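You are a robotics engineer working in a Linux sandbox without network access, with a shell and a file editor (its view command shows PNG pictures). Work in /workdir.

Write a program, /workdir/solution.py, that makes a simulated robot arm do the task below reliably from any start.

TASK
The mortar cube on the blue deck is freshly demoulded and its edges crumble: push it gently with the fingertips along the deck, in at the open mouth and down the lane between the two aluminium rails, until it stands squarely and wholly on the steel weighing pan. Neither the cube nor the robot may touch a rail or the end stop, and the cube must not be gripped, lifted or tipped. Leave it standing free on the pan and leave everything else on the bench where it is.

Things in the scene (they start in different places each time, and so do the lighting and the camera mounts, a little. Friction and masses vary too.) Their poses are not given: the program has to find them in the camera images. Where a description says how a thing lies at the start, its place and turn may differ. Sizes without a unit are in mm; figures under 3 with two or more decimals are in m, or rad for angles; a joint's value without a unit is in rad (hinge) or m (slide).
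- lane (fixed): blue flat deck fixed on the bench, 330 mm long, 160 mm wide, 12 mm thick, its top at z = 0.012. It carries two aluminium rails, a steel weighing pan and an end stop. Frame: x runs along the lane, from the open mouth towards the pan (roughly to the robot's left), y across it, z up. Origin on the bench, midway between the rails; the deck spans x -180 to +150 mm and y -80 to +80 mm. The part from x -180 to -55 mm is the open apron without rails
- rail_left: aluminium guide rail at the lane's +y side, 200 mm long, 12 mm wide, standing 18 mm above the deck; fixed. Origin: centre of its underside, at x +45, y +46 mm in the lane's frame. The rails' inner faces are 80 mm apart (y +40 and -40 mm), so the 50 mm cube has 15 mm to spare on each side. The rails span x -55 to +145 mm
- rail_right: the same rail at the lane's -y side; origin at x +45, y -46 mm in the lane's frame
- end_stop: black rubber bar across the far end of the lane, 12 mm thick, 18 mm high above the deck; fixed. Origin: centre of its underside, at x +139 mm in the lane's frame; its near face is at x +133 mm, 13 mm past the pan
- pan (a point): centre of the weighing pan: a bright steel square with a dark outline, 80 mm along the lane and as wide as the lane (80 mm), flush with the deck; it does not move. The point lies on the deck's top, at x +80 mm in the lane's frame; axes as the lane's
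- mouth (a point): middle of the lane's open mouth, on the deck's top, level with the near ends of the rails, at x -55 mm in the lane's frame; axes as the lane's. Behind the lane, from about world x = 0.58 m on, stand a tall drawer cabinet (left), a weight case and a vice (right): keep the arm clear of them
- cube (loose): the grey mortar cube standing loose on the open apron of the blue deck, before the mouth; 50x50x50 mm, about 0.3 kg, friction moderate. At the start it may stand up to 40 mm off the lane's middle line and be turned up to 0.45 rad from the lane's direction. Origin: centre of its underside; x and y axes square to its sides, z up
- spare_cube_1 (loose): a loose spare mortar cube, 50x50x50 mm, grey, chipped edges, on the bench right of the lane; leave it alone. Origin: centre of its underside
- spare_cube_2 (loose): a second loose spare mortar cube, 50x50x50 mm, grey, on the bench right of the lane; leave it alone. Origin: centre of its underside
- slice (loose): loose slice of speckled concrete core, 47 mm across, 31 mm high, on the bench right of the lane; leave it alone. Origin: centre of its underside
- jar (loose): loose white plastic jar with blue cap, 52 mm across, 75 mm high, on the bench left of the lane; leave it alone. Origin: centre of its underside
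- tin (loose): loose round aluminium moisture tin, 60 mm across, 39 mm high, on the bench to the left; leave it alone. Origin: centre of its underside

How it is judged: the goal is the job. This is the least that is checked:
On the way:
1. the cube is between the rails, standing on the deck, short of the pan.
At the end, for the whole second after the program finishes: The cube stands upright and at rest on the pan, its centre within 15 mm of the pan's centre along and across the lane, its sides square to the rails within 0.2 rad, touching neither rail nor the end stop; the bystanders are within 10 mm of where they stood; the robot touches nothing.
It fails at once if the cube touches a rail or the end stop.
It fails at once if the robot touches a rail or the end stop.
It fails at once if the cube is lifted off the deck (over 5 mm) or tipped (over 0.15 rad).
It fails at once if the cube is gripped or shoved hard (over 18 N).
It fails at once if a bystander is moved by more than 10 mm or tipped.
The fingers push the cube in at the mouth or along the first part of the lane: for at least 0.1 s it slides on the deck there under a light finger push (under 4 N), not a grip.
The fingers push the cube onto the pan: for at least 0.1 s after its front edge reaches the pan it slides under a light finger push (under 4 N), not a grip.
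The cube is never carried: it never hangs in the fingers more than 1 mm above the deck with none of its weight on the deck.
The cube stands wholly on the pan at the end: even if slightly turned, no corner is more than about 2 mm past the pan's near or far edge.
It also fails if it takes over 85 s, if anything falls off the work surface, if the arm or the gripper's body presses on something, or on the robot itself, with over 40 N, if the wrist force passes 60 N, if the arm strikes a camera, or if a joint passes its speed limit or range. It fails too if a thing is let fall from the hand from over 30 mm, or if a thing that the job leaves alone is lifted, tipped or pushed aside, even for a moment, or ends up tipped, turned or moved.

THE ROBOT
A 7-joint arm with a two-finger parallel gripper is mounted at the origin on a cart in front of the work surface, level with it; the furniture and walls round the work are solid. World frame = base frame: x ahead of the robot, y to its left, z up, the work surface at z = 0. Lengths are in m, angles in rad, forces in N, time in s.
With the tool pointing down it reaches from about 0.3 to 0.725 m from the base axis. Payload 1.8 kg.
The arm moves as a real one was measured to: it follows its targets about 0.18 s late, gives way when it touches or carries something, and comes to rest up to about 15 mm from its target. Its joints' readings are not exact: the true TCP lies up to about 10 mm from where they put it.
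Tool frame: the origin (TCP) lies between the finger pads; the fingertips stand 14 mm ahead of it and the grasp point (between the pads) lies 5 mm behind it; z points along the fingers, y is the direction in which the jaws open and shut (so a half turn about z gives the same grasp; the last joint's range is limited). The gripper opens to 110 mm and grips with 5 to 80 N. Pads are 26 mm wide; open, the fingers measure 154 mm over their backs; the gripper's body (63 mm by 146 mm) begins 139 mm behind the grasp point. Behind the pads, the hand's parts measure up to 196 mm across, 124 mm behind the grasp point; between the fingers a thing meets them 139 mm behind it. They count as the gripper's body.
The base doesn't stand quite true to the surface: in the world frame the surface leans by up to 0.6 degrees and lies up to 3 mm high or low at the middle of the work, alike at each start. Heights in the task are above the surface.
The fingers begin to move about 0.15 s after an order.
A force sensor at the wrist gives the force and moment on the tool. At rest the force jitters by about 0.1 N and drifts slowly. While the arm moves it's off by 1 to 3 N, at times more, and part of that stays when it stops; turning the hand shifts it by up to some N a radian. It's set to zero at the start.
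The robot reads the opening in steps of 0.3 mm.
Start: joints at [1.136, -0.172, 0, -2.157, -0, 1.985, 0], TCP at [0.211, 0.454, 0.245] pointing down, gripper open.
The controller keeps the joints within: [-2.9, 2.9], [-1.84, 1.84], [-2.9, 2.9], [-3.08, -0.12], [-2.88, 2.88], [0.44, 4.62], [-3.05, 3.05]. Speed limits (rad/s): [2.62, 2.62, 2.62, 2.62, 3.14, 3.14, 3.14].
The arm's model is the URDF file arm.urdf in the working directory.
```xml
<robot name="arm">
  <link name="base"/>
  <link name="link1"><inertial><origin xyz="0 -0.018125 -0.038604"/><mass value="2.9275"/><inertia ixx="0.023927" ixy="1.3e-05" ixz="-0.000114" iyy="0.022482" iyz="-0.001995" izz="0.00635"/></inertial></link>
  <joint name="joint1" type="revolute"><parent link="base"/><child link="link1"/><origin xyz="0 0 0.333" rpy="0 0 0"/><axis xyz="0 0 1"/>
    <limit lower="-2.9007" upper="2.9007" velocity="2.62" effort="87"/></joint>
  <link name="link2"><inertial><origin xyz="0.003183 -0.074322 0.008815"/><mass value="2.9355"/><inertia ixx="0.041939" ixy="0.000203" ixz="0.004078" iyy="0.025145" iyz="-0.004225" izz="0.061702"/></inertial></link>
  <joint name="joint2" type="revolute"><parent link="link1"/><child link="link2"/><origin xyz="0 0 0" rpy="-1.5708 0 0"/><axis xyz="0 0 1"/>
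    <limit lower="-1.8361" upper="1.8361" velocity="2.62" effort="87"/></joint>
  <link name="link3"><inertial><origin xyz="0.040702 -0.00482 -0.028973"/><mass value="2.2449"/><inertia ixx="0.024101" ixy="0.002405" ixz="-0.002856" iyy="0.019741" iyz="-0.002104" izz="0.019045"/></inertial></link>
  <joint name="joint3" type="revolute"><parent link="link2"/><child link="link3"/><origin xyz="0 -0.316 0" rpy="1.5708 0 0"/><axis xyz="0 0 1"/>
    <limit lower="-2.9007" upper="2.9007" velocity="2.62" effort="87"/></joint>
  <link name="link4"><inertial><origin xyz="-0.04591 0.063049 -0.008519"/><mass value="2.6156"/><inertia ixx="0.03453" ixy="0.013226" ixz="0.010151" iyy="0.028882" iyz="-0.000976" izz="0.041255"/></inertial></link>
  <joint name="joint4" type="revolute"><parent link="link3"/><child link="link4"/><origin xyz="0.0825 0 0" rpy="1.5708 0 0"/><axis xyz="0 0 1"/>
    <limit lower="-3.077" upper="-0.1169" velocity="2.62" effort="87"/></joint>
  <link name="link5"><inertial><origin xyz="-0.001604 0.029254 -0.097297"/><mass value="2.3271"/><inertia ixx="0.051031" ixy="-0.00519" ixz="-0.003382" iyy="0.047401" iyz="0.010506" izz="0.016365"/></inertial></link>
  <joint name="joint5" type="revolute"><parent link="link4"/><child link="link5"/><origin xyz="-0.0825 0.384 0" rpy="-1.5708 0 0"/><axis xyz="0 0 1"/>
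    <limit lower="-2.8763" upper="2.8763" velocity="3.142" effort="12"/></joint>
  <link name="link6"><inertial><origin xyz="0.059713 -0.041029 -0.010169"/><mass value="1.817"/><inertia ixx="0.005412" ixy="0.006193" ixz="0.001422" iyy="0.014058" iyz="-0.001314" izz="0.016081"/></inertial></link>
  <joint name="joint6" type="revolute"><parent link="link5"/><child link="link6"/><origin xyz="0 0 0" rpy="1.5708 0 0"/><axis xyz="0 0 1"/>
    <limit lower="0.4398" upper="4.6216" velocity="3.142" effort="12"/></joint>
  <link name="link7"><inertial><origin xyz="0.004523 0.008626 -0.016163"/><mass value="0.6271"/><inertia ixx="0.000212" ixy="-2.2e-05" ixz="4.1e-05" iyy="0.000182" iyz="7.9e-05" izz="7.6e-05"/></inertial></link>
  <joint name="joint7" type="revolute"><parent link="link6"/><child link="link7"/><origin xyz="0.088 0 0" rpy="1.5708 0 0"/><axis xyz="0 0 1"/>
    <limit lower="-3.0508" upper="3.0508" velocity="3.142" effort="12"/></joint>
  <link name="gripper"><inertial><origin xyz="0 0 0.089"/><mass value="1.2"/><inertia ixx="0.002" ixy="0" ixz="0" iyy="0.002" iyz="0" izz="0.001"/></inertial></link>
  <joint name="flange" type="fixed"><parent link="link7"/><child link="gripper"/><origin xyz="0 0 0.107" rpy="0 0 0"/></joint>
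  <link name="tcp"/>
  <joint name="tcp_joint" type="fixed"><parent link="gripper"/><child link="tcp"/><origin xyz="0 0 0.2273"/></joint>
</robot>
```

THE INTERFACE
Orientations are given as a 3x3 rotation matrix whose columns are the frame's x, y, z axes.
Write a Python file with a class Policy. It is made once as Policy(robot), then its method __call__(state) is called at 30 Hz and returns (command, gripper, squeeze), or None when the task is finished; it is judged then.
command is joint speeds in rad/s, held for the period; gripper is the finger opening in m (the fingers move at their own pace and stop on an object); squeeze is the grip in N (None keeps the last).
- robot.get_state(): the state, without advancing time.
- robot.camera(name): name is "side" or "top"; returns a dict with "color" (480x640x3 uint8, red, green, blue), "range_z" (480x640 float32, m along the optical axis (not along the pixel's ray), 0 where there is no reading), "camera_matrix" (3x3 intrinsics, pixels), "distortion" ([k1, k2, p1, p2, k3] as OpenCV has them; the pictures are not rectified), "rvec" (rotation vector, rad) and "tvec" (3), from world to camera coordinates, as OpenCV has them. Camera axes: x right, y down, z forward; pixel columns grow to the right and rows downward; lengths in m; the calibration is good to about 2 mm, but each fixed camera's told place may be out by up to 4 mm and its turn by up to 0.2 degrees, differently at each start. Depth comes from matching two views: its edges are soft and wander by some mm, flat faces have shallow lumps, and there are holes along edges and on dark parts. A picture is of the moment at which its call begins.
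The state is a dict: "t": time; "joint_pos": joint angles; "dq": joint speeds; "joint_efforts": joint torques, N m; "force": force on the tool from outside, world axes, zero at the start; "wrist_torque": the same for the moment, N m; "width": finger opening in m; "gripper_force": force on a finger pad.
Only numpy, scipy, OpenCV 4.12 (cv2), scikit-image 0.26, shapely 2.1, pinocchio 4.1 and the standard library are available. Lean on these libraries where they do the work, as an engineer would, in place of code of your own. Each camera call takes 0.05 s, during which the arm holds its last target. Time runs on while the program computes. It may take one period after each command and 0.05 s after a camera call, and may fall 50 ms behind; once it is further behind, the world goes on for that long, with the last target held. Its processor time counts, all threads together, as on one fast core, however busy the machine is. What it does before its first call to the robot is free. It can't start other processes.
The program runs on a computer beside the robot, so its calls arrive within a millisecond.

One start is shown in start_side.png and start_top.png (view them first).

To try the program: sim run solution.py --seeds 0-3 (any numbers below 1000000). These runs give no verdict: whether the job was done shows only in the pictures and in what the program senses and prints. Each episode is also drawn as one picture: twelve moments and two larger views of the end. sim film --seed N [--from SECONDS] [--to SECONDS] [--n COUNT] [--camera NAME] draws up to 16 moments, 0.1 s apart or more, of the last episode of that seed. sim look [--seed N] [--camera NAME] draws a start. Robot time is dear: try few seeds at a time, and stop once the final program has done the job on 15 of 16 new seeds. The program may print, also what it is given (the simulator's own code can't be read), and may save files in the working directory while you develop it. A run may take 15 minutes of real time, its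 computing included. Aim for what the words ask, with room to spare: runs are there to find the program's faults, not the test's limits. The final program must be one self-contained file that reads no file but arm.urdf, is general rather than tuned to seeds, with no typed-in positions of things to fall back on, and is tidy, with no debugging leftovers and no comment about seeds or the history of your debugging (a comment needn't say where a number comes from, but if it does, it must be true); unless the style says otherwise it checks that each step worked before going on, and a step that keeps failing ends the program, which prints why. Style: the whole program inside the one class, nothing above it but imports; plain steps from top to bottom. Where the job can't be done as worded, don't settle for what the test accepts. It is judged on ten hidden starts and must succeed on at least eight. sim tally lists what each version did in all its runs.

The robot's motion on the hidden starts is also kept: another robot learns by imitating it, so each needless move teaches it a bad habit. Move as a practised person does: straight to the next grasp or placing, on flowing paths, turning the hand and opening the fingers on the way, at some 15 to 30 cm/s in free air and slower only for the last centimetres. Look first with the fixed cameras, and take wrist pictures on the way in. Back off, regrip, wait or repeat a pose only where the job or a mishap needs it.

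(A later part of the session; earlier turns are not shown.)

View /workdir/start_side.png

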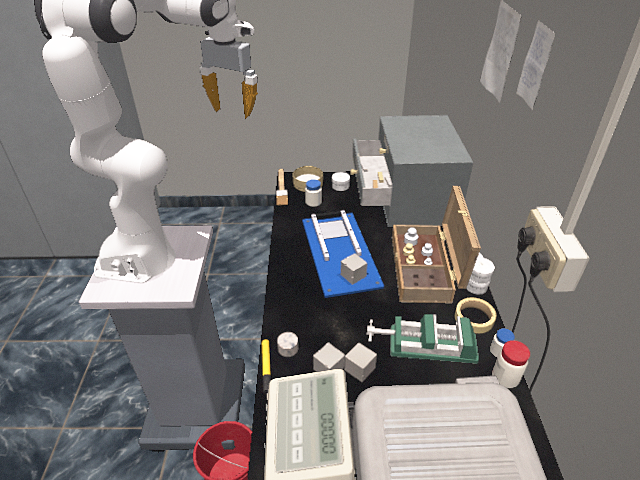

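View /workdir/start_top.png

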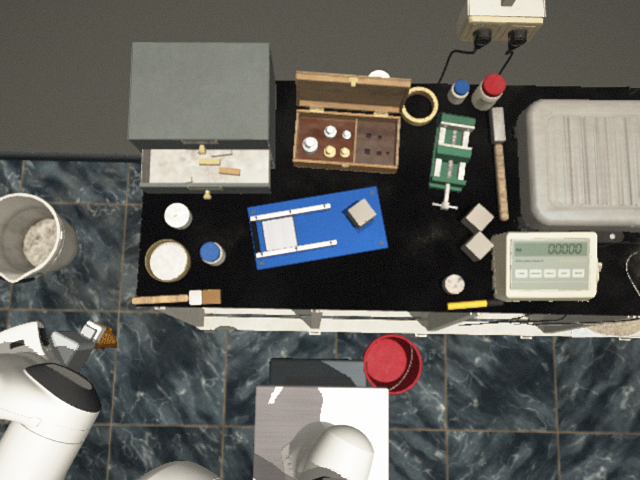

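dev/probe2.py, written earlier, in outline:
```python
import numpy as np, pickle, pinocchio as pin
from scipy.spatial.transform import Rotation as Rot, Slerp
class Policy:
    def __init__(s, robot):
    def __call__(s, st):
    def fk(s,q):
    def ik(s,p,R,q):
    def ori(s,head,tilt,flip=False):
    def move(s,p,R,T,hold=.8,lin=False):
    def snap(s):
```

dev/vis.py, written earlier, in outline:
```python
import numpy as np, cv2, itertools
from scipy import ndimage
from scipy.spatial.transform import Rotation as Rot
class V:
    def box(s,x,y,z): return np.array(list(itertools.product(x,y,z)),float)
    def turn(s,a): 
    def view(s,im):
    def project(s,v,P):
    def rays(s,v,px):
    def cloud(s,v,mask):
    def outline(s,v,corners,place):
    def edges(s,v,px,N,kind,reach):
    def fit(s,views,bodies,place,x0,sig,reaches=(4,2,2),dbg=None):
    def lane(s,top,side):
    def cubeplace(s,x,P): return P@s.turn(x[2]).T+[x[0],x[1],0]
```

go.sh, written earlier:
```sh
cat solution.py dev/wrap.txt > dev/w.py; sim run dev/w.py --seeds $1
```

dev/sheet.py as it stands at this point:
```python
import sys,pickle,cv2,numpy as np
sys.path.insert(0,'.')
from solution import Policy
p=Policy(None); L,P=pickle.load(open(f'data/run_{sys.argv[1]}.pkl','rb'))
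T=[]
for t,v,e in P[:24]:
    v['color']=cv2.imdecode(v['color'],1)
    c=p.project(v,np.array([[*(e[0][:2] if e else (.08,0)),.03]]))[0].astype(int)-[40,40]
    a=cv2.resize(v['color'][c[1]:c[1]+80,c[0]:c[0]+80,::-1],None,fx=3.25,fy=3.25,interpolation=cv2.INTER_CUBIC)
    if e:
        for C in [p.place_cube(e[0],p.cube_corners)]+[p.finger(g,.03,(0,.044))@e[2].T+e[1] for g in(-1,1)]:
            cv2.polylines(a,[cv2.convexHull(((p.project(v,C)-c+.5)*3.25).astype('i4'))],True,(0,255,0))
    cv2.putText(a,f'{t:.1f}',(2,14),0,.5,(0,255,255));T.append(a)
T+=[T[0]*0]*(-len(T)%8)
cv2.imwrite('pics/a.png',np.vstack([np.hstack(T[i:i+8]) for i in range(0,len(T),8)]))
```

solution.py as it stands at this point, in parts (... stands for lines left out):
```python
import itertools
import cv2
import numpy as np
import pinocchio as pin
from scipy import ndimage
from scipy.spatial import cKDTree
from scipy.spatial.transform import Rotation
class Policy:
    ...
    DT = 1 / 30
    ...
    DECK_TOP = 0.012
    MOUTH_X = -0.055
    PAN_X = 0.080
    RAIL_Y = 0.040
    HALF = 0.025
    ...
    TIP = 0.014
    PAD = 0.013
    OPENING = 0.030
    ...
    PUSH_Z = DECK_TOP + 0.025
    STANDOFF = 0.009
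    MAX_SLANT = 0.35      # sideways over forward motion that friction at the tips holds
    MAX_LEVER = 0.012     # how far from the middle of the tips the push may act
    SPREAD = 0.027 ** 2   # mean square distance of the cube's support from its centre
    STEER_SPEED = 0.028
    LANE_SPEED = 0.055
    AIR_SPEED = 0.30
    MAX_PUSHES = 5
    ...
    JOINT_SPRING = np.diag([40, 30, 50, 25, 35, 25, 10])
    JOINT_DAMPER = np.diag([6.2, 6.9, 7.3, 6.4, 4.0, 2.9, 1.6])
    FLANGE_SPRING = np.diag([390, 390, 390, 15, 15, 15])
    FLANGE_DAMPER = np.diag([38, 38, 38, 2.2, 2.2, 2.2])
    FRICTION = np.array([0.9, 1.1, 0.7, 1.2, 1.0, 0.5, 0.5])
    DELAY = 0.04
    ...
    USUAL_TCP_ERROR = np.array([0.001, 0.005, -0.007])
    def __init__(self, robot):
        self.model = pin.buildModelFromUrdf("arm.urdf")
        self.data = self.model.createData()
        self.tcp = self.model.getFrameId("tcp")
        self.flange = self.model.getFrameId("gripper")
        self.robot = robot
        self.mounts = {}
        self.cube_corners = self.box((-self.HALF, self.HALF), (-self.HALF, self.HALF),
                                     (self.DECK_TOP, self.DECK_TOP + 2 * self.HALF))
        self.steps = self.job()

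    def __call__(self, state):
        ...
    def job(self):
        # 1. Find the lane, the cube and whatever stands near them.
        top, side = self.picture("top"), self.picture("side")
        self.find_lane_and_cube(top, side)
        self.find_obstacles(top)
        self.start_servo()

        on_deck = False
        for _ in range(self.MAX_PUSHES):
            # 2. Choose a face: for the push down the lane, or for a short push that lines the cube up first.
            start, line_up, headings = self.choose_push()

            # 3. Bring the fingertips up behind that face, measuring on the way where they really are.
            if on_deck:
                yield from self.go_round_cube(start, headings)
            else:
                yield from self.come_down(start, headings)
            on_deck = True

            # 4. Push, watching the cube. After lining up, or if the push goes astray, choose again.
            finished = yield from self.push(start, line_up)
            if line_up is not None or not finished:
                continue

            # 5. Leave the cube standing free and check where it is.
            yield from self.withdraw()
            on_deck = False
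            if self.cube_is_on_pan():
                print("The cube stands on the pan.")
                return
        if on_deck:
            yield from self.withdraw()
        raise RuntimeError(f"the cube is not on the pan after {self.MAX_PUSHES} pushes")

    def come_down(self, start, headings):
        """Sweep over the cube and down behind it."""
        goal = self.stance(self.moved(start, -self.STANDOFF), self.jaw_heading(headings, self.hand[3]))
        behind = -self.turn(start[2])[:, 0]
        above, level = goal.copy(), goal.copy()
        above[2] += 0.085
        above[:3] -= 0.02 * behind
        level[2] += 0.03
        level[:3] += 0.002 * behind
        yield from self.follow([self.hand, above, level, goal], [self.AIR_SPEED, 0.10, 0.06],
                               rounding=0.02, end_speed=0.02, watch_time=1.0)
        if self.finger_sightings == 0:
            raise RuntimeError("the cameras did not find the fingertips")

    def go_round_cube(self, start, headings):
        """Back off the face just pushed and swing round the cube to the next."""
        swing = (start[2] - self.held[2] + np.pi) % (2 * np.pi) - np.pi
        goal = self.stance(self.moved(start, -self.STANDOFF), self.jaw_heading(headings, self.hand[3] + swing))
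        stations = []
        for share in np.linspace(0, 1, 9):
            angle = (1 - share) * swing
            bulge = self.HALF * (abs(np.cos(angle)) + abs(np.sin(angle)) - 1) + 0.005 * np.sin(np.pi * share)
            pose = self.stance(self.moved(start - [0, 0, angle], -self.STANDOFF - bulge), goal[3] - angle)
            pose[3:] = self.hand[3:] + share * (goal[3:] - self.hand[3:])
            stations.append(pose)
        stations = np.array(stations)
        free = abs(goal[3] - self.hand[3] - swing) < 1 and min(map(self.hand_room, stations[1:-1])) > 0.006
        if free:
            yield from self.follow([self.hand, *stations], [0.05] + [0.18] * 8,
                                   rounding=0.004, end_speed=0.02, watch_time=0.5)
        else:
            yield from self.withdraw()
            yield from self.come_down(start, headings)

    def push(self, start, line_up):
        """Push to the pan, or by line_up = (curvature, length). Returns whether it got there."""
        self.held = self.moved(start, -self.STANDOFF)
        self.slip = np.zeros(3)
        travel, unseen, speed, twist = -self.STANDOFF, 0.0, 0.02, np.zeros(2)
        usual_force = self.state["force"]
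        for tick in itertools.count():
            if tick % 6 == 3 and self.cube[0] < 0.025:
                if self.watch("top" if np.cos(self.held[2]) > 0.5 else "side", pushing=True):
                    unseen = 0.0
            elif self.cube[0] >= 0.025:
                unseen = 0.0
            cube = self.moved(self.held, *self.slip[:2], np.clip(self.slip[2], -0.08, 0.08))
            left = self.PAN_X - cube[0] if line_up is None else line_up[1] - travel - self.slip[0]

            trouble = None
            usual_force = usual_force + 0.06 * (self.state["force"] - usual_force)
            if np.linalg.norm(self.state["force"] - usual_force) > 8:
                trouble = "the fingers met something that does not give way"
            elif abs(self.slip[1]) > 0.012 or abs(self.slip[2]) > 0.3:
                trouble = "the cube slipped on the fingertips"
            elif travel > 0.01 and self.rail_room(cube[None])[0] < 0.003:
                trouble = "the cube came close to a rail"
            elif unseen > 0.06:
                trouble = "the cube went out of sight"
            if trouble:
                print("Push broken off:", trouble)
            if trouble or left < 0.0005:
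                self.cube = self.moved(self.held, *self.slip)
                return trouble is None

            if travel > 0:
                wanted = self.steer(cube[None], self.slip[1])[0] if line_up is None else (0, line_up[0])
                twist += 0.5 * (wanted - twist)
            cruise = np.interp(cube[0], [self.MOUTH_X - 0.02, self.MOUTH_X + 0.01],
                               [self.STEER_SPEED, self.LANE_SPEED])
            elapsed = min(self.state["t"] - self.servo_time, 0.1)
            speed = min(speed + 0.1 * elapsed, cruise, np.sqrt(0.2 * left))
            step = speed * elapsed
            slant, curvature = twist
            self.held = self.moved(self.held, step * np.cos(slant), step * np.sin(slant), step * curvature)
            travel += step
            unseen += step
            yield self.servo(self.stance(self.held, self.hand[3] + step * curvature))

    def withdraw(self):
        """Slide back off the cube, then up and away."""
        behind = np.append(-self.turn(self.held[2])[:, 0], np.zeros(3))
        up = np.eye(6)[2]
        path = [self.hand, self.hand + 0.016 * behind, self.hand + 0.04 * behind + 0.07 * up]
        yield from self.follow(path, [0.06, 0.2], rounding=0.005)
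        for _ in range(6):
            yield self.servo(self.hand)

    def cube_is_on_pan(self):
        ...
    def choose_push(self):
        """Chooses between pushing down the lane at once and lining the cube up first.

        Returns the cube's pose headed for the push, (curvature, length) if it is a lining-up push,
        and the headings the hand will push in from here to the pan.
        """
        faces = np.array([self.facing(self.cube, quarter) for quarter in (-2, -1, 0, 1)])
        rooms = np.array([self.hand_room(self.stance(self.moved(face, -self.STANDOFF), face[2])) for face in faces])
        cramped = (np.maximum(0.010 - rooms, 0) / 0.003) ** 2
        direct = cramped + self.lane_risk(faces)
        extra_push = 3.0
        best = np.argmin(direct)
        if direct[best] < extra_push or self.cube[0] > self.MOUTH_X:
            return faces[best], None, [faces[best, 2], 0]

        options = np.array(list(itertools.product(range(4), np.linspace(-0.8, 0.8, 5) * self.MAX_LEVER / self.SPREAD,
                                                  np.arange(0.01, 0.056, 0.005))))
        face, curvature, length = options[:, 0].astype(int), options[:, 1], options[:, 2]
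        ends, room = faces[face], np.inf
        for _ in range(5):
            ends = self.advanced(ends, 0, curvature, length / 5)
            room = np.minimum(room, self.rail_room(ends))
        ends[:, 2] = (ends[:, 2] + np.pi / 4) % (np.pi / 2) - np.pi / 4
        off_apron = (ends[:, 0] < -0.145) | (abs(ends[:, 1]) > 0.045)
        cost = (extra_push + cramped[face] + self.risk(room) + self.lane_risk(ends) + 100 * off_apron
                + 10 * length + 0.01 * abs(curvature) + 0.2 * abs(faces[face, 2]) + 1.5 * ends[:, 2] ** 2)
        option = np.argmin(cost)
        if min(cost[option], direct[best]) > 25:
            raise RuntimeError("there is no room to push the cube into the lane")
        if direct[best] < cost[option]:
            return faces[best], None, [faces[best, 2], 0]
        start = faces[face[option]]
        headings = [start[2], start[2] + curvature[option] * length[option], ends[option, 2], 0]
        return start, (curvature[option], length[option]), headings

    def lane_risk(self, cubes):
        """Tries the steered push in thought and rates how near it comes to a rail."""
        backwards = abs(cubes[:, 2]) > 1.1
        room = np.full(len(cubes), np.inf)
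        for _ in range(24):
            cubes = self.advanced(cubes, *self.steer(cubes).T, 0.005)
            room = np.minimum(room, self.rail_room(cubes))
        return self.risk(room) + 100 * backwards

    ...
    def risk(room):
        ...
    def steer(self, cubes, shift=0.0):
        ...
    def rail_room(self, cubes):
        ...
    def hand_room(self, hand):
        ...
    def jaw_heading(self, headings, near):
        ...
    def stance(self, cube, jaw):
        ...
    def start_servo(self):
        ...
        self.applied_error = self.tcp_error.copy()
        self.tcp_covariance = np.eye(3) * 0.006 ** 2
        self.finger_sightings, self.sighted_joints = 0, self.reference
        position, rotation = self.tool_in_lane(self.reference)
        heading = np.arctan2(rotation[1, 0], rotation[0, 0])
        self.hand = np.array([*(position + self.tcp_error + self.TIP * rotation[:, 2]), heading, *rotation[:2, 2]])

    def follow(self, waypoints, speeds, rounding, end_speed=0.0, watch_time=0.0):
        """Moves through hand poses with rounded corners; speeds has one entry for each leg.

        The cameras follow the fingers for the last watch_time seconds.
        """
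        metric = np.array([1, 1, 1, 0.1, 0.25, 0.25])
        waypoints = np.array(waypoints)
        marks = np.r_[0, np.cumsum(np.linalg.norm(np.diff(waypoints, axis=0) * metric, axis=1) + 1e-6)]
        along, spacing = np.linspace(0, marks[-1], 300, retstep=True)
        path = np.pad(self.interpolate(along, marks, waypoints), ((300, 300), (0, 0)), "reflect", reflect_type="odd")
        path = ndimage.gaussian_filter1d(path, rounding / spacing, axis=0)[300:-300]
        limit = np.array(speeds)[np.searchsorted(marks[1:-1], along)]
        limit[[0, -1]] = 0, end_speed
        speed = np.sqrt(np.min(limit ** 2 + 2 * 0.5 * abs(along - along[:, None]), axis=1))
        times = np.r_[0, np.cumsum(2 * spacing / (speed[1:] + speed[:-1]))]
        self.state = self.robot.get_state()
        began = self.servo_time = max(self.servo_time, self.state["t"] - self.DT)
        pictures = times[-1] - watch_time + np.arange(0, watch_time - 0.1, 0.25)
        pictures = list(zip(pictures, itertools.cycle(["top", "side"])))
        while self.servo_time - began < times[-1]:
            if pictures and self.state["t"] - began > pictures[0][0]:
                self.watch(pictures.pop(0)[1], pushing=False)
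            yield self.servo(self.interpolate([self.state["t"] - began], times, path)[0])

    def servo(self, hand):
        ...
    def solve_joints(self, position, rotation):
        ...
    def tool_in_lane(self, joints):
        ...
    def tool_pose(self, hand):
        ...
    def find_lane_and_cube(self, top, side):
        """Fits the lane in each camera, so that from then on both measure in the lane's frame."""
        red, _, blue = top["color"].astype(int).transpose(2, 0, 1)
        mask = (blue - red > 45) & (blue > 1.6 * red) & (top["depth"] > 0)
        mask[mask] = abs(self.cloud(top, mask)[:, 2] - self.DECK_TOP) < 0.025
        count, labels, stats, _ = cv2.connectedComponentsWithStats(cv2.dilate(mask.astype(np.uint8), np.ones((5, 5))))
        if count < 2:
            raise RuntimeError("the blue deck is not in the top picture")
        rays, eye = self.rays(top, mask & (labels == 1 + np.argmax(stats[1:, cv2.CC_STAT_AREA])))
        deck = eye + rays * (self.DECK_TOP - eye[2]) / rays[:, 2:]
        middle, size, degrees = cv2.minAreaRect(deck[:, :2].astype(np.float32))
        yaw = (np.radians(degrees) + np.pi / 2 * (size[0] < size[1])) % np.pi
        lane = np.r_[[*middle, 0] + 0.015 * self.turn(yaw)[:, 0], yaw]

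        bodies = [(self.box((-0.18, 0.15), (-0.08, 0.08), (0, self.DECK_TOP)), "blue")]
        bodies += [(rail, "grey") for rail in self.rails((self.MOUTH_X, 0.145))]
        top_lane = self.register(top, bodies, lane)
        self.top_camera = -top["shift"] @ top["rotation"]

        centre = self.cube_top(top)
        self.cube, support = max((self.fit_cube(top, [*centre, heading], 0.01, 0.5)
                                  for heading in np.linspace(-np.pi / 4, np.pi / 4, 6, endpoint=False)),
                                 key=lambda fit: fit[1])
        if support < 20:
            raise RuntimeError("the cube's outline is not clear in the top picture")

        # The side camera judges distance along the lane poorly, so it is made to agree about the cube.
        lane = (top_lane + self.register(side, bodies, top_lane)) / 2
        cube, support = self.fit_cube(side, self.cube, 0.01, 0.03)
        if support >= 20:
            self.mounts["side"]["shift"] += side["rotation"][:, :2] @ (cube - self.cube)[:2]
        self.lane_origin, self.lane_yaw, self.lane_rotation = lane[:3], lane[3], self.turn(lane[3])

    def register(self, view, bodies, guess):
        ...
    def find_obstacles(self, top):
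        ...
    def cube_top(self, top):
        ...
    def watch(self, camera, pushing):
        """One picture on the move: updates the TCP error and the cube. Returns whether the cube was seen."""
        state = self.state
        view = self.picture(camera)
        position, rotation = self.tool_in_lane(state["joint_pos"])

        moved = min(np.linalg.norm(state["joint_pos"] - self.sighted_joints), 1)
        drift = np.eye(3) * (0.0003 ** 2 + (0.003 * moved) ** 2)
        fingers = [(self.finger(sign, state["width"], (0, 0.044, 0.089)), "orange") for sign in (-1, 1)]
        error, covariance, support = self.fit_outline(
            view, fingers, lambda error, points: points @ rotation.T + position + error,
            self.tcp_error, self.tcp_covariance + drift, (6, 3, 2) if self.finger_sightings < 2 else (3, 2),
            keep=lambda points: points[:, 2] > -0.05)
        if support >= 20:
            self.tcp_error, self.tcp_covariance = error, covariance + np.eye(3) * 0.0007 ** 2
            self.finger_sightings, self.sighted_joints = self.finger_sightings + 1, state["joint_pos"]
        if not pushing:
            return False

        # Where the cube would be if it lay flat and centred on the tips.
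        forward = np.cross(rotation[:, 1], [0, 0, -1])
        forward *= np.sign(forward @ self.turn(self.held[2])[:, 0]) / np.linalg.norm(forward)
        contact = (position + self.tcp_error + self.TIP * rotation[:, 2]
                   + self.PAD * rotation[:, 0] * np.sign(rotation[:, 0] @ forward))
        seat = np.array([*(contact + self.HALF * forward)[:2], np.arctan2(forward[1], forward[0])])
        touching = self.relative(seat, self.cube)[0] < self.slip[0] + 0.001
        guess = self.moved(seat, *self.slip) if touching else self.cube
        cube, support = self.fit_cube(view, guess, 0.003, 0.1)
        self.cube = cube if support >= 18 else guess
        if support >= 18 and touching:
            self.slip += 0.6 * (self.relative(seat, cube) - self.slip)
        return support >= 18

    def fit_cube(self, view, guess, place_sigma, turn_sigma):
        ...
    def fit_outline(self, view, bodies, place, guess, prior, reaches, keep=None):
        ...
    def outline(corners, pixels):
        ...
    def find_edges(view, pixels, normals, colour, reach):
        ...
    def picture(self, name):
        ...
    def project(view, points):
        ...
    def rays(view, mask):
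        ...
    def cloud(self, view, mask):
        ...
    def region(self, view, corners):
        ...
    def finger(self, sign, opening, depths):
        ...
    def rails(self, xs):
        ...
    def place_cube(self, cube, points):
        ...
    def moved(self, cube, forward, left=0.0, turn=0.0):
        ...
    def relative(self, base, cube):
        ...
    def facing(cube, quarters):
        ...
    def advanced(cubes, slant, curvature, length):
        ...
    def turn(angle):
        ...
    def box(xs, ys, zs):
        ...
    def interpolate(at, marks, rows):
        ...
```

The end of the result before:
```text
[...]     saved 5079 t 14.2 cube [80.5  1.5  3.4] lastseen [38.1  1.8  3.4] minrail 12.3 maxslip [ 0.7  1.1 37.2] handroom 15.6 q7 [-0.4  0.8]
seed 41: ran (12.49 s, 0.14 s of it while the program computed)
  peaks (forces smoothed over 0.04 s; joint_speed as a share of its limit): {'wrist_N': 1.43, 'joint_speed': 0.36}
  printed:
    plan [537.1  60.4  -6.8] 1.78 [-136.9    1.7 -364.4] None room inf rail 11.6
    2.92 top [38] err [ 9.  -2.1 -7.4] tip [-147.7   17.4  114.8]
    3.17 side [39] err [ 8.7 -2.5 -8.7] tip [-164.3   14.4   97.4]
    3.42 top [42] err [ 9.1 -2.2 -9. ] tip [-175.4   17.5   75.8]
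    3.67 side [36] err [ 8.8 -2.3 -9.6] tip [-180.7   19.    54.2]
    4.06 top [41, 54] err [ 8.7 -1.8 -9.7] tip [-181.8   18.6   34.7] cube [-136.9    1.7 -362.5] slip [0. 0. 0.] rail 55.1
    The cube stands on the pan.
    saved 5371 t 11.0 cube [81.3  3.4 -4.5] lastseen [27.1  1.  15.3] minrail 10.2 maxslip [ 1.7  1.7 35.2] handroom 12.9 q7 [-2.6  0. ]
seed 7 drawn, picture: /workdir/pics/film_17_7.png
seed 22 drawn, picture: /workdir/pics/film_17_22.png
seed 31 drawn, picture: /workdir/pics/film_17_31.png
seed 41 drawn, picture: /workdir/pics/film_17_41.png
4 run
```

```bash
cd /workdir; python3 - <<'E'
s=open('solution.py').read()
def rep(a,b):
    global s
    assert s.count(a)==1,(a,s.count(a)); s=s.replace(a,b)
rep('''        rooms = np.array([self.hand_room(self.stance(self.moved(face, -self.STANDOFF), face[2])) for face in faces])
        cramped = (np.maximum(0.010 - rooms, 0) / 0.003) ** 2
''','''        cramped = self.crowding(faces)
''')
rep('''        option = np.argmin(cost)
''','''        shortlist = np.argsort(cost)[:12]
        cost[shortlist] += self.crowding(ends[shortlist])
        option = shortlist[np.argmin(cost[shortlist])]
''')
rep('''    def lane_risk(''','''    def crowding(self, cubes):
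        """Rates how near the hand comes to an obstacle when it stands behind each cube."""
        rooms = np.array([self.hand_room(self.stance(self.moved(cube, -self.STANDOFF), cube[2])) for cube in cubes])
        return (np.maximum(0.010 - rooms, 0) / 0.0015) ** 2

    def lane_risk(''')
rep("watch_time=1.0",'cameras=("top", "side", "top", "side")')
rep("watch_time=0.5",'cameras=("side",)')
rep("watch_time=0.0",'cameras=()')
rep("The cameras follow the fingers for the last watch_time seconds.","The named cameras look at the fingers in turn, a quarter of a second apart, as the move ends.")
rep('''        pictures = times[-1] - watch_time + np.arange(0, watch_time - 0.1, 0.25)
        pictures = list(zip(pictures, itertools.cycle(["top", "side"])))
''','''        pictures = list(zip(times[-1] - 0.25 * np.arange(len(cameras), 0, -1), cameras))
''')
rep('''                print("The cube stands on the pan.")
''','''                print(f"The cube stands on the pan, {1000 * (self.cube[0] - self.PAN_X):+.0f} mm along and "
                      f"{1000 * self.cube[1]:+.0f} mm across from its centre, turned {self.cube[2]:+.2f} rad. "
                      f"It was seen no nearer than {1000 * self.least_room:.0f} mm to a rail.")
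''')
rep('''        self.mounts = {}
''','''        self.mounts = {}
        self.least_room = np.inf
''')
rep('''        if support >= 18 and touching:
            self.slip += 0.6 * (self.relative(seat, cube) - self.slip)
        return support >= 18
''','''        if support < 18:
            return False
        if touching:
            self.slip += 0.6 * (self.relative(seat, cube) - self.slip)
        self.least_room = min(self.least_room, self.rail_room(cube[None])[0])
        return True
''')
rep('''            if tick % 6 == 3 and self.cube[0] < 0.025:
                if self.watch("top" if np.cos(self.held[2]) > 0.5 else "side", pushing=True):
                    unseen = 0.0
            elif self.cube[0] >= 0.025:
                unseen = 0.0
''','''            # The cube's outline shows only against the blue, so the last stretch goes by the fingers alone.
            camera = "top" if np.cos(self.held[2]) > 0.5 else "side"
            if self.held[0] > 0.03 or (tick % 6 == 3 and self.watch(camera, pushing=True)):
                unseen = 0.0
''')
rep('''        self.held = self.moved(start, -self.STANDOFF)
''','''        # held is where the fingers are told to have the cube; slip is how the real one lies relative to that.
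        self.held = self.moved(start, -self.STANDOFF)
''')
open('solution.py','w').write(s)
E
bash dev/go.sh 19,25,16
cat solution.py dev/wrap.txt > dev/w2.py; cat >> dev/w2.py <<'E'
B2=Policy
class Policy(B2):
    n=0
    def watch(s,c,pushing):
        r=super().watch(c,pushing)
        if pushing and s.n==0 and s.held[0]>-.03: s.n=1; s.slip[2]=.31; s.PAN_X=.06
        return r
    def cube_is_on_pan(s):
        s.PAN_X=.08; r=super().cube_is_on_pan(); print('check',s.cube*1e3,r); return r
E
sim run dev/w2.py --seeds 13
```

```text
seed 19: ran (14.75 s, 0.17 s of it while the program computed)
  peaks (forces smoothed over 0.04 s; joint_speed as a share of its limit): {'wrist_N': 1.45, 'joint_speed': 0.54}
  printed:
    plan [483.3  34.   -3.5] 1.48 [ -124.5    34.1 -1243.5] (-7, 35) room inf rail 
    2.73 top [0] err [ 5.1 -0.5 -7. ] tip [-126.4   66.6  116.2]
    2.98 side [27] err [ 7.7  0.4 -3.3] tip [-132.7   69.1  104.2]
    3.23 top [0] err [ 7.7  0.4 -3.3] tip [-137.2   75.8   81.4]
    3.48 side [17] err [ 7.7  0.4 -3.3] tip [-140.4   79.    57.4]
    3.87 side [18, 57] err [ 7.7  0.4 -3.3] tip [-139.3   77.8   37.1] cube [ -124.5    34.2 -1261. ] slip [0. 0. 0.] rail 43.0
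    4.12 side [12, 56] err [ 7.7  0.4 -3.3] tip [-138.3   75.2   33.5] cube [ -124.5    34.1 -1265.4] slip [0. 0. 0.] rail 43.1
    4.37 side [18, 45] err [ 7.7  0.4 -3.3] tip [-135.3   68.4   34.9] cube [ -124.2    33.7 -1271.8] slip [ -0.9  -0.1 -13.1] rail 43.1
    plan [483.3  34.   -3.5] 1.48 [-115.2    0.7   92.9] None room inf rail 13.0
    6.78 side [40] err [ 6.1 -0.3 -3.3] tip [-166.7   15.3   32.8]
    7.17 top [41, 46] err [ 8.  -1.2 -4.8] tip [-158.9   -5.4   31.2] cube [ -115.1     2.1 -1473.2] slip [0. 0. 0.] rail 38.2
    The cube stands on the pan, +1 mm along and +6 mm across from its centre, turned +0.00 rad. It was seen no nearer than 13 mm to a rail.
    saved 4833 t 13.2 cube [80.9  5.6  3.4] lastseen [18.9  1.4  8. ] minrail 13.3 maxslip [ 1.4  1.3 36.8] handroom 14.2 q7 [-2.5  0. ]
seed 25: ran (13.9 s, 0.17 s of it while the program computed)
  peaks (forces smoothed over 0.04 s; joint_speed as a share of its limit): {'wrist_N': 1.37, 'joint_speed': 0.46}
  printed:
    plan [477.7  28.7  -2.8] 1.6 [-111.4   -2.9  774.7] (13, 25) room inf rail 
    2.94 top [29] err [ 8.8 -1.7 -7.2] tip [-118.1  -17.6  116.6]
    3.19 side [22] err [ 9.4 -0.2 -5.7] tip [-131.2  -25.   101.9]
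    3.44 top [32] err [ 9.4 -0.6 -5.6] tip [-141.   -31.3   80. ]
    3.69 side [15] err [ 9.4 -0.6 -5.6] tip [-145.2  -35.1   56.7]
    4.08 top [30, 52] err [ 9.  -0.3 -5.6] tip [-146.   -36.8   37.2] cube [-111.4   -2.8 -793.6] slip [0. 0. 0.] rail 41.1
    5.08 top [9, 28] err [ 8.5 -0.1 -5.5] tip [-121.9  -22.3   34.3] cube [-99.4   8.3 932.8] slip [ -0.   -1.5 -29.8] rail 27.0
    plan [477.7  28.7  -2.8] 1.6 [ -94.8   15.7 -530. ] None room inf rail 13.0
    6.49 side [44] err [ 8.2  0.2 -5.9] tip [-152.3   21.    30.9]
    6.88 top [42, 52] err [ 8.4  0.3 -6.1] tip [-133.1   40.7   32.9] cube [ -94.5   16.7 1036.7] slip [0. 0. 0.] rail 15.4
    The cube stands on the pan, +1 mm along and +4 mm across from its centre, turned +0.00 rad. It was seen no nearer than 13 mm to a rail.
    saved 4777 t 12.4 cube [80.8  3.9  1.4] lastseen [ 9.5  1.3 -8. ] minrail 13.3 maxslip [ 0.7  1.5 30. ] handroom 15.1 q7 [-0.2  1.3]
seed 16: ran (15.15 s, 0.17 s of it while the program computed)
  peaks (forces smoothed over 0.04 s; joint_speed as a share of its limit): {'wrist_N': 1.34, 'joint_speed': 0.32}
  printed:
    plan [ 466.9 -108.5    1.2] 1.59 [-130.5  -25.4 1248.9] (13, 20) room inf rail 
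    3.34 top [19] err [ 5.  -1.1 -7. ] tip [-130.3  -46.6  117. ]
    3.59 side [27] err [ 7.  -2.7 -4.7] tip [-139.   -58.3  104.1]
    3.84 top [20] err [ 4.9 -1.4 -2.9] tip [-145.2  -64.6   83.5]
    4.09 side [11] err [ 4.9 -1.4 -2.9] tip [-147.8  -67.7   60. ]
    4.47 side [10, 53] err [ 4.9 -1.4 -2.9] tip [-147.3  -69.4   38.5] cube [-130.6  -25.4 -290.2] slip [0. 0. 0.] rail 51.6
    4.72 side [10, 46] err [ 4.9 -1.4 -2.9] tip [-145.1  -65.    33.7] cube [-130.5  -25.6 -298.6] slip [0. 0. 0.] rail 51.4
    4.97 side [10, 46] err [ 4.9 -1.4 -2.9] tip [-141.4  -60.1   34.7] cube [-129.3  -24.5 1256.5] slip [-0.1 -0.6 -5.6] rail 50.5
    plan [ 466.9 -108.5    1.2] 1.59 [-125.5   -6.4 -103.5] None room 25.0 rail 11.9
    6.78 side [45] err [ 3.7 -1.7 -3.8] tip [-181.8  -24.5   32.3]
    7.16 top [27, 58] err [ 2.6 -1.7 -2.8] tip [-173.2   -2.    34. ] cube [-124.4   -5.3 1439.5] slip [0. 0. 0.] rail 47.7
    The cube stands on the pan, -0 mm along and +5 mm across from its centre, turned +0.00 rad. It was seen no nearer than 12 mm to a rail.
    saved 4669 t 13.7 cube [79.7  4.9  1.3] lastseen [10.6  1.7  3.6] minrail 12.4 maxslip [ 1.   0.7 35.1] handroom 14.4 q7 [-0.4  0.8]
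seed 16 drawn, picture: /workdir/pics/film_20_16.png
seed 19 drawn, picture: /workdir/pics/film_20_19.png
seed 25 drawn, picture: /workdir/pics/film_20_25.png
3 run
seed 13: ran (17.91 s, 0.19 s of it while the program computed)
  peaks (forces smoothed over 0.04 s; joint_speed as a share of its limit): {'wrist_N': 1.41, 'joint_speed': 0.43}
  printed:
    plan [512.9  47.8   0.2] 1.55 [-129.6   14.1   -2.2] None room inf rail 11.4
    2.89 top [42] err [ 5.  -1.6 -6.8] tip [-151.3   18.9  113.1]
    3.14 side [40] err [ 5.4 -1.7 -2.4] tip [-163.2   14.6  101.4]
    3.39 top [43] err [ 5.2 -1.1 -2.4] tip [-172.9   15.4   77.8]
    3.64 side [38] err [ 5.  -1.3 -2.8] tip [-177.2   14.8   53.9]
    4.03 top [39, 53] err [ 4.7 -0.6 -2.8] tip [-177.2   14.2   34.2] cube [-129.5   14.3   -0.5] slip [0. 0. 0.] rail 49.5
    Push broken off: the cube slipped on the fingertips
    plan [512.9  47.8   0.2] 1.55 [-28.7   1.1 332.8] None room 16.6 rail 7.2
    7.83 side [32] err [ 3.7 -0.3 -2.4] tip [-77.8  -0.7  33.6]
    8.21 top [36, 51] err [ 4.1 -0.2 -2.6] tip [-71.8 -14.1  30.9] cube [-29.5   1.4  20.6] slip [0. 0. 0.] rail 13.1
    Push broken off: the cube slipped on the fingertips
    plan [512.9  47.8   0.2] 1.55 [  13.7    5.4 -164.3] None room 4.4 rail 7.2
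    9.86 side [30] err [ 4.  -0.3 -2.1] tip [-35.6  -1.2  32.7]
    10.24 top [39, 44] err [ 3.6  0.2 -2.1] tip [-31.5  13.3  29.3] cube [  12.     5.4 -217.1] slip [0. 0. 0.] rail 4.8
    check [ 59.    2.5 -58.4] False
    plan [512.9  47.8   0.2] 1.55 [ 59.    2.5 -58.4] None room 11.4 rail 11.6
    13.29 top [45] err [ 3.7 -0.1 -1.9] tip [ 21.8   3.4 105.5]
    13.54 side [38] err [ 3.8 -0.3 -1.3] tip [24.6  4.2 95.8]
    13.79 top [44] err [ 3.6  0.1 -1.4] tip [17.4  5.4 73.7]
    14.04 side [33] err [ 3.6 -0.2 -1.5] tip [14.4  5.6 52.4]
    check [ 77.3   0.8 -41.3] True
    The cube stands on the pan, -3 mm along and +1 mm across from its centre, turned -0.04 rad. It was seen no nearer than 5 mm to a rail.
    saved 5129 t 16.4 cube [ 77.3   0.8 -41.3] lastseen [  12.1    5.4 -222.6] minrail 4.7 maxslip [  3.3   2.1 306.5] handroom 3.4 q7 [-2.7  0. ]
seed 13 drawn, picture: /workdir/pics/film_21_13.png
1 run
```

```bash
cd /workdir; sed -i 's/P\[:24\]/P[:8]/' dev/sheet.py; for i in 4833 4777 4669; do python3 dev/sheet.py $i; cp pics/a.png pics/t$i.png; done; python3 -c "
import cv2,numpy as np
cv2.imwrite('pics/a.png',np.vstack([cv2.imread(f'pics/t{i}.png') for i in (4833,4777,4669)]))
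import pickle,sys
from solution import Policy
p=Policy(None)
for i in (4833,4777,4669):
  for t,v,e in pickle.load(open(f'data/run_{i}.pkl','rb'))[1][:6]:
    im=cv2.imdecode(v['color'],1); c=p.project(v,np.array([[0,.025,-.025],[0,-.025,-.025]])@e[2].T+e[1]).round().astype(int); print(i,v['name'],im[c[:,1],c[:,0]].tolist())
"
```

View /workdir/pics/a.png

```text
4833 top [[128, 128, 122], [140, 144, 145]]
4833 side [[114, 83, 32], [178, 177, 181]]
4833 top [[130, 133, 131], [60, 61, 65]]
4833 side [[120, 89, 38], [121, 120, 122]]
4833 side [[145, 104, 41], [124, 123, 133]]
4833 side [[140, 100, 41], [127, 130, 138]]
4777 top [[230, 228, 228], [115, 84, 51]]
4777 side [[141, 107, 61], [151, 153, 154]]
4777 top [[210, 210, 210], [110, 83, 49]]
4777 side [[147, 106, 51], [237, 234, 236]]
4777 top [[230, 231, 229], [111, 86, 54]]
4777 top [[232, 233, 229], [110, 81, 54]]
4669 top [[75, 69, 58], [242, 243, 241]]
4669 side [[109, 79, 32], [104, 103, 107]]
4669 top [[55, 41, 19], [246, 247, 245]]
4669 side [[121, 93, 39], [98, 101, 106]]
4669 side [[123, 91, 42], [100, 103, 107]]
4669 side [[121, 83, 35], [97, 101, 102]]
```

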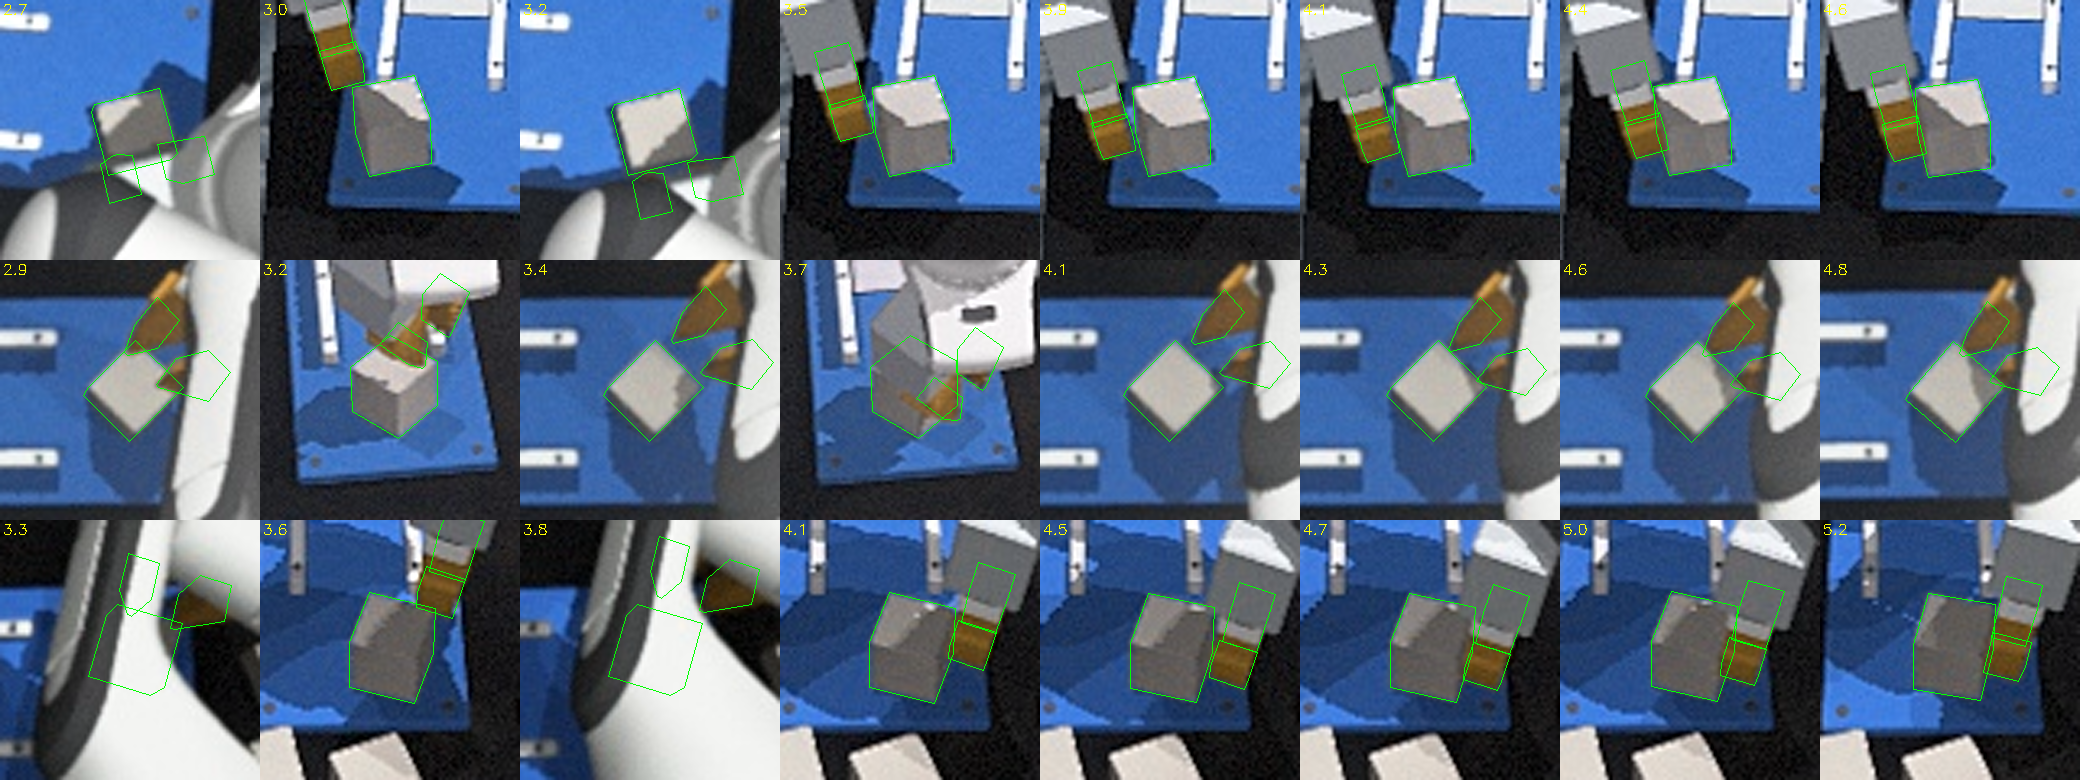

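```bash
cd /workdir; python3 - <<'E'
import sys,pickle,numpy as np,cv2
sys.path.insert(0,'dev')
from probe2 import Policy
from vis import V
np.set_printoptions(precision=3,suppress=True,linewidth=200)
P=Policy(None);s=V();log,pics=pickle.load(open('data/air.pkl','rb'))
T=[]
for i in(5,6,7):
    p,R=P.fk(pics[i][0]['joint_pos']); v=s.view(pics[i][2]); Q=(s.cloud(v,v['z']>0)-p)@R
    T.append(Q[(abs(Q[:,1])<.1)&(abs(Q[:,0])<.17)&(Q[:,2]<-.1)&(Q[:,2]>-.3)&((Q@R.T+p)[:,2]>.2)])
T=np.vstack(T)
for z in np.arange(-.1,-.3,-.02):
    k=T[(T[:,2]<z)&(T[:,2]>z-.02)]
    if len(k):print(round(z,2),np.percentile(k[:,0],[1,99]),np.percentile(k[k[:,0]>.05,1],[1,99]) if (k[:,0]>.05).any() else '')
for n in range(6):
    v=s.view(pickle.load(open(f'data/s{n}.pkl','rb'))['top0']);Q=s.cloud(v,v['z']>0)
    for lo,hi in((-.15,.05),(.12,.3),(-.35,-.2)):
        k=Q[(Q[:,1]>lo)&(Q[:,1]<hi)]
        print((lo,hi),np.array([np.percentile(k[(k[:,0]>x)&(k[:,0]<x+.025),2],98) for x in np.arange(.55,.85,.025)]))
    if n==1:break
E
```

```text
-0.1 [-0.038  0.049] [-0.084 -0.084]
-0.12 [-0.036  0.095] [-0.073 -0.052]
-0.14 [-0.031  0.073] [-0.082 -0.032]
-0.16 [-0.028  0.053] [-0.044 -0.009]
-0.18 [-0.027  0.069] [-0.074  0.018]
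-0.2 [-0.026  0.066] [-0.051  0.043]
-0.22 [-0.039  0.081] [-0.022  0.061]
-0.24 [-0.035  0.069] [-0.008  0.063]
-0.26 [-0.051  0.05 ] [0.011 0.032]
-0.28 [-0.108  0.034] 
(-0.15, 0.05) [0.017 0.01  0.002 0.003 0.006 0.041 0.038 0.056 0.041 0.039 0.046 0.185]
(0.12, 0.3) [0.043 0.095 0.14  0.104 0.091 0.222 0.226 0.225 0.226 0.226 0.225 0.225]
(-0.35, -0.2) [0.013 0.034 0.032 0.032 0.042 0.033 0.058 0.063 0.038 0.06  0.062 0.047]
(-0.15, 0.05) [0.065 0.065 0.058 0.016 0.005 0.04  0.042 0.052 0.039 0.034 0.058 0.187]
(0.12, 0.3) [0.026 0.139 0.141 0.092 0.168 0.224 0.225 0.227 0.227 0.227 0.226 0.226]
(-0.35, -0.2) [0.029 0.033 0.027 0.039 0.041 0.037 0.06  0.06  0.037 0.067 0.066 0.031]
```

```bash
cd /workdir; python3 - <<'E'
s=open('solution.py').read()
def rep(a,b):
    global s
    assert s.count(a)==1,(a,s.count(a)); s=s.replace(a,b)
rep('''        if support >= 20:
            self.tcp_error,''','''        if support >= 12:
            self.tcp_error,''')
rep('''            # 4. Push, watching the cube. After lining up, or if the push goes astray, choose again.
            finished = yield from self.push(start, line_up)
            if line_up is not None or not finished:
                continue
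''','''            # 4. Push, watching the cube. After lining up, or if the push goes astray, choose again.
            trouble = yield from self.push(start, line_up)
            if trouble:
                print("Push broken off:", trouble)
                yield from self.back_off_and_look()
            if trouble or line_up is not None:
                continue
''')
rep('''            if trouble:
                print("Push broken off:", trouble)
            if trouble or left < 0.0005:
                self.cube = self.moved(self.held, *self.slip)
                return trouble is None
''','''            if trouble:
                return trouble
            if left < 0.0005:
                self.cube = self.moved(self.held, *self.slip)
                return None
''')
rep("Returns whether it got there.","Returns what went wrong, if anything.")
rep('''    def withdraw(self):''','''    def back_off_and_look(self):
        behind = np.append(-self.turn(self.held[2])[:, 0], np.zeros(3))
        yield from self.follow([self.hand, self.hand + 0.012 * behind], [0.05], rounding=0.001)
        for _ in range(6):
            yield self.servo(self.hand)
        if self.held[0] > 0.03:
            self.cube[:2] = self.cube_top(self.picture("top"))
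            return
        for camera in ("top", "side"):
            view = self.picture(camera)
            cube, support = max((self.fit_cube(view, self.moved(self.cube, ahead), 0.01, 0.3)
                                 for ahead in (0, 0.007, 0.014)), key=lambda fit: fit[1])
            if support >= 25:
                self.cube = cube
                return
        raise RuntimeError("the cube was not found again after a broken-off push")

    def withdraw(self):''')
open('solution.py','w').write(s)
E
cat solution.py dev/wrap.txt > dev/w2.py; cat >> dev/w2.py <<'E'
B2=Policy
class Policy(B2):
    n=0
    def steer(s,c,shift=0.):
        r=super().steer(c,shift)
        if len(c)==1 and s.n==0 and hasattr(s,'held') and s.held[0]>-.122: r[0]=[1.35,0]
        return r
    def back_off_and_look(s):
        s.n=1; yield from super().back_off_and_look(); print('relook',s.cube*1e3)
E
sim run dev/w2.py --seeds 3
```

```text
seed 3: ran (14.99 s, 0.11 s of it while the program computed)
  peaks (forces smoothed over 0.04 s; joint_speed as a share of its limit): {'wrist_N': 1.4, 'joint_speed': 0.39}
  printed:
    plan [466.8  54.6  -2. ] 1.68 [-137.5  -13.6 -135.8] None room inf rail 10.9
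    2.83 top [41] err [ 3.3 -3.9 -6.8] tip [-160.3   -7.6  112.9]
    3.08 side [39] err [ 3.5 -3.9 -4.9] tip [-172.5  -10.    98.5]
    3.33 top [45] err [ 3.6 -3.4 -5.1] tip [-181.3   -7.9   75.6]
    3.58 side [37] err [ 3.4 -3.6 -5.6] tip [-184.7   -6.9   53.1]
    3.97 top [41, 52] err [ 3.2 -2.8 -5.6] tip [-184.4   -6.3   33.5] cube [-137.5  -13.6 -136.5] slip [0. 0. 0.] rail 60.3
    Push broken off: the cube slipped on the fingertips
    relook [-116.7  -10.3 -185.2]
    plan [466.8  54.6  -2. ] 1.68 [-116.7  -10.3 -185.2] None room inf rail 9.1
    6.88 side [35] err [ 2.6 -3.  -5. ] tip [-163.2    3.7   32. ]
    7.27 top [42, 52] err [ 2.8 -2.7 -5.2] tip [-163.9   -2.8   31.3] cube [-116.6  -10.3 -184.8] slip [0. 0. 0.] rail 41.1
    The cube stands on the pan, -1 mm along and +5 mm across from its centre, turned -0.01 rad. It was seen no nearer than 7 mm to a rail.
    saved 4668 t 13.5 cube [79.4  4.6 -5.1] lastseen [11.3  1.3 -7.4] minrail 7.2 maxslip [ 1.7 15.4 70.6] handroom 13.6 q7 [-2.5  0. ]
seed 3 drawn, picture: /workdir/pics/film_22_3.png
1 run
```

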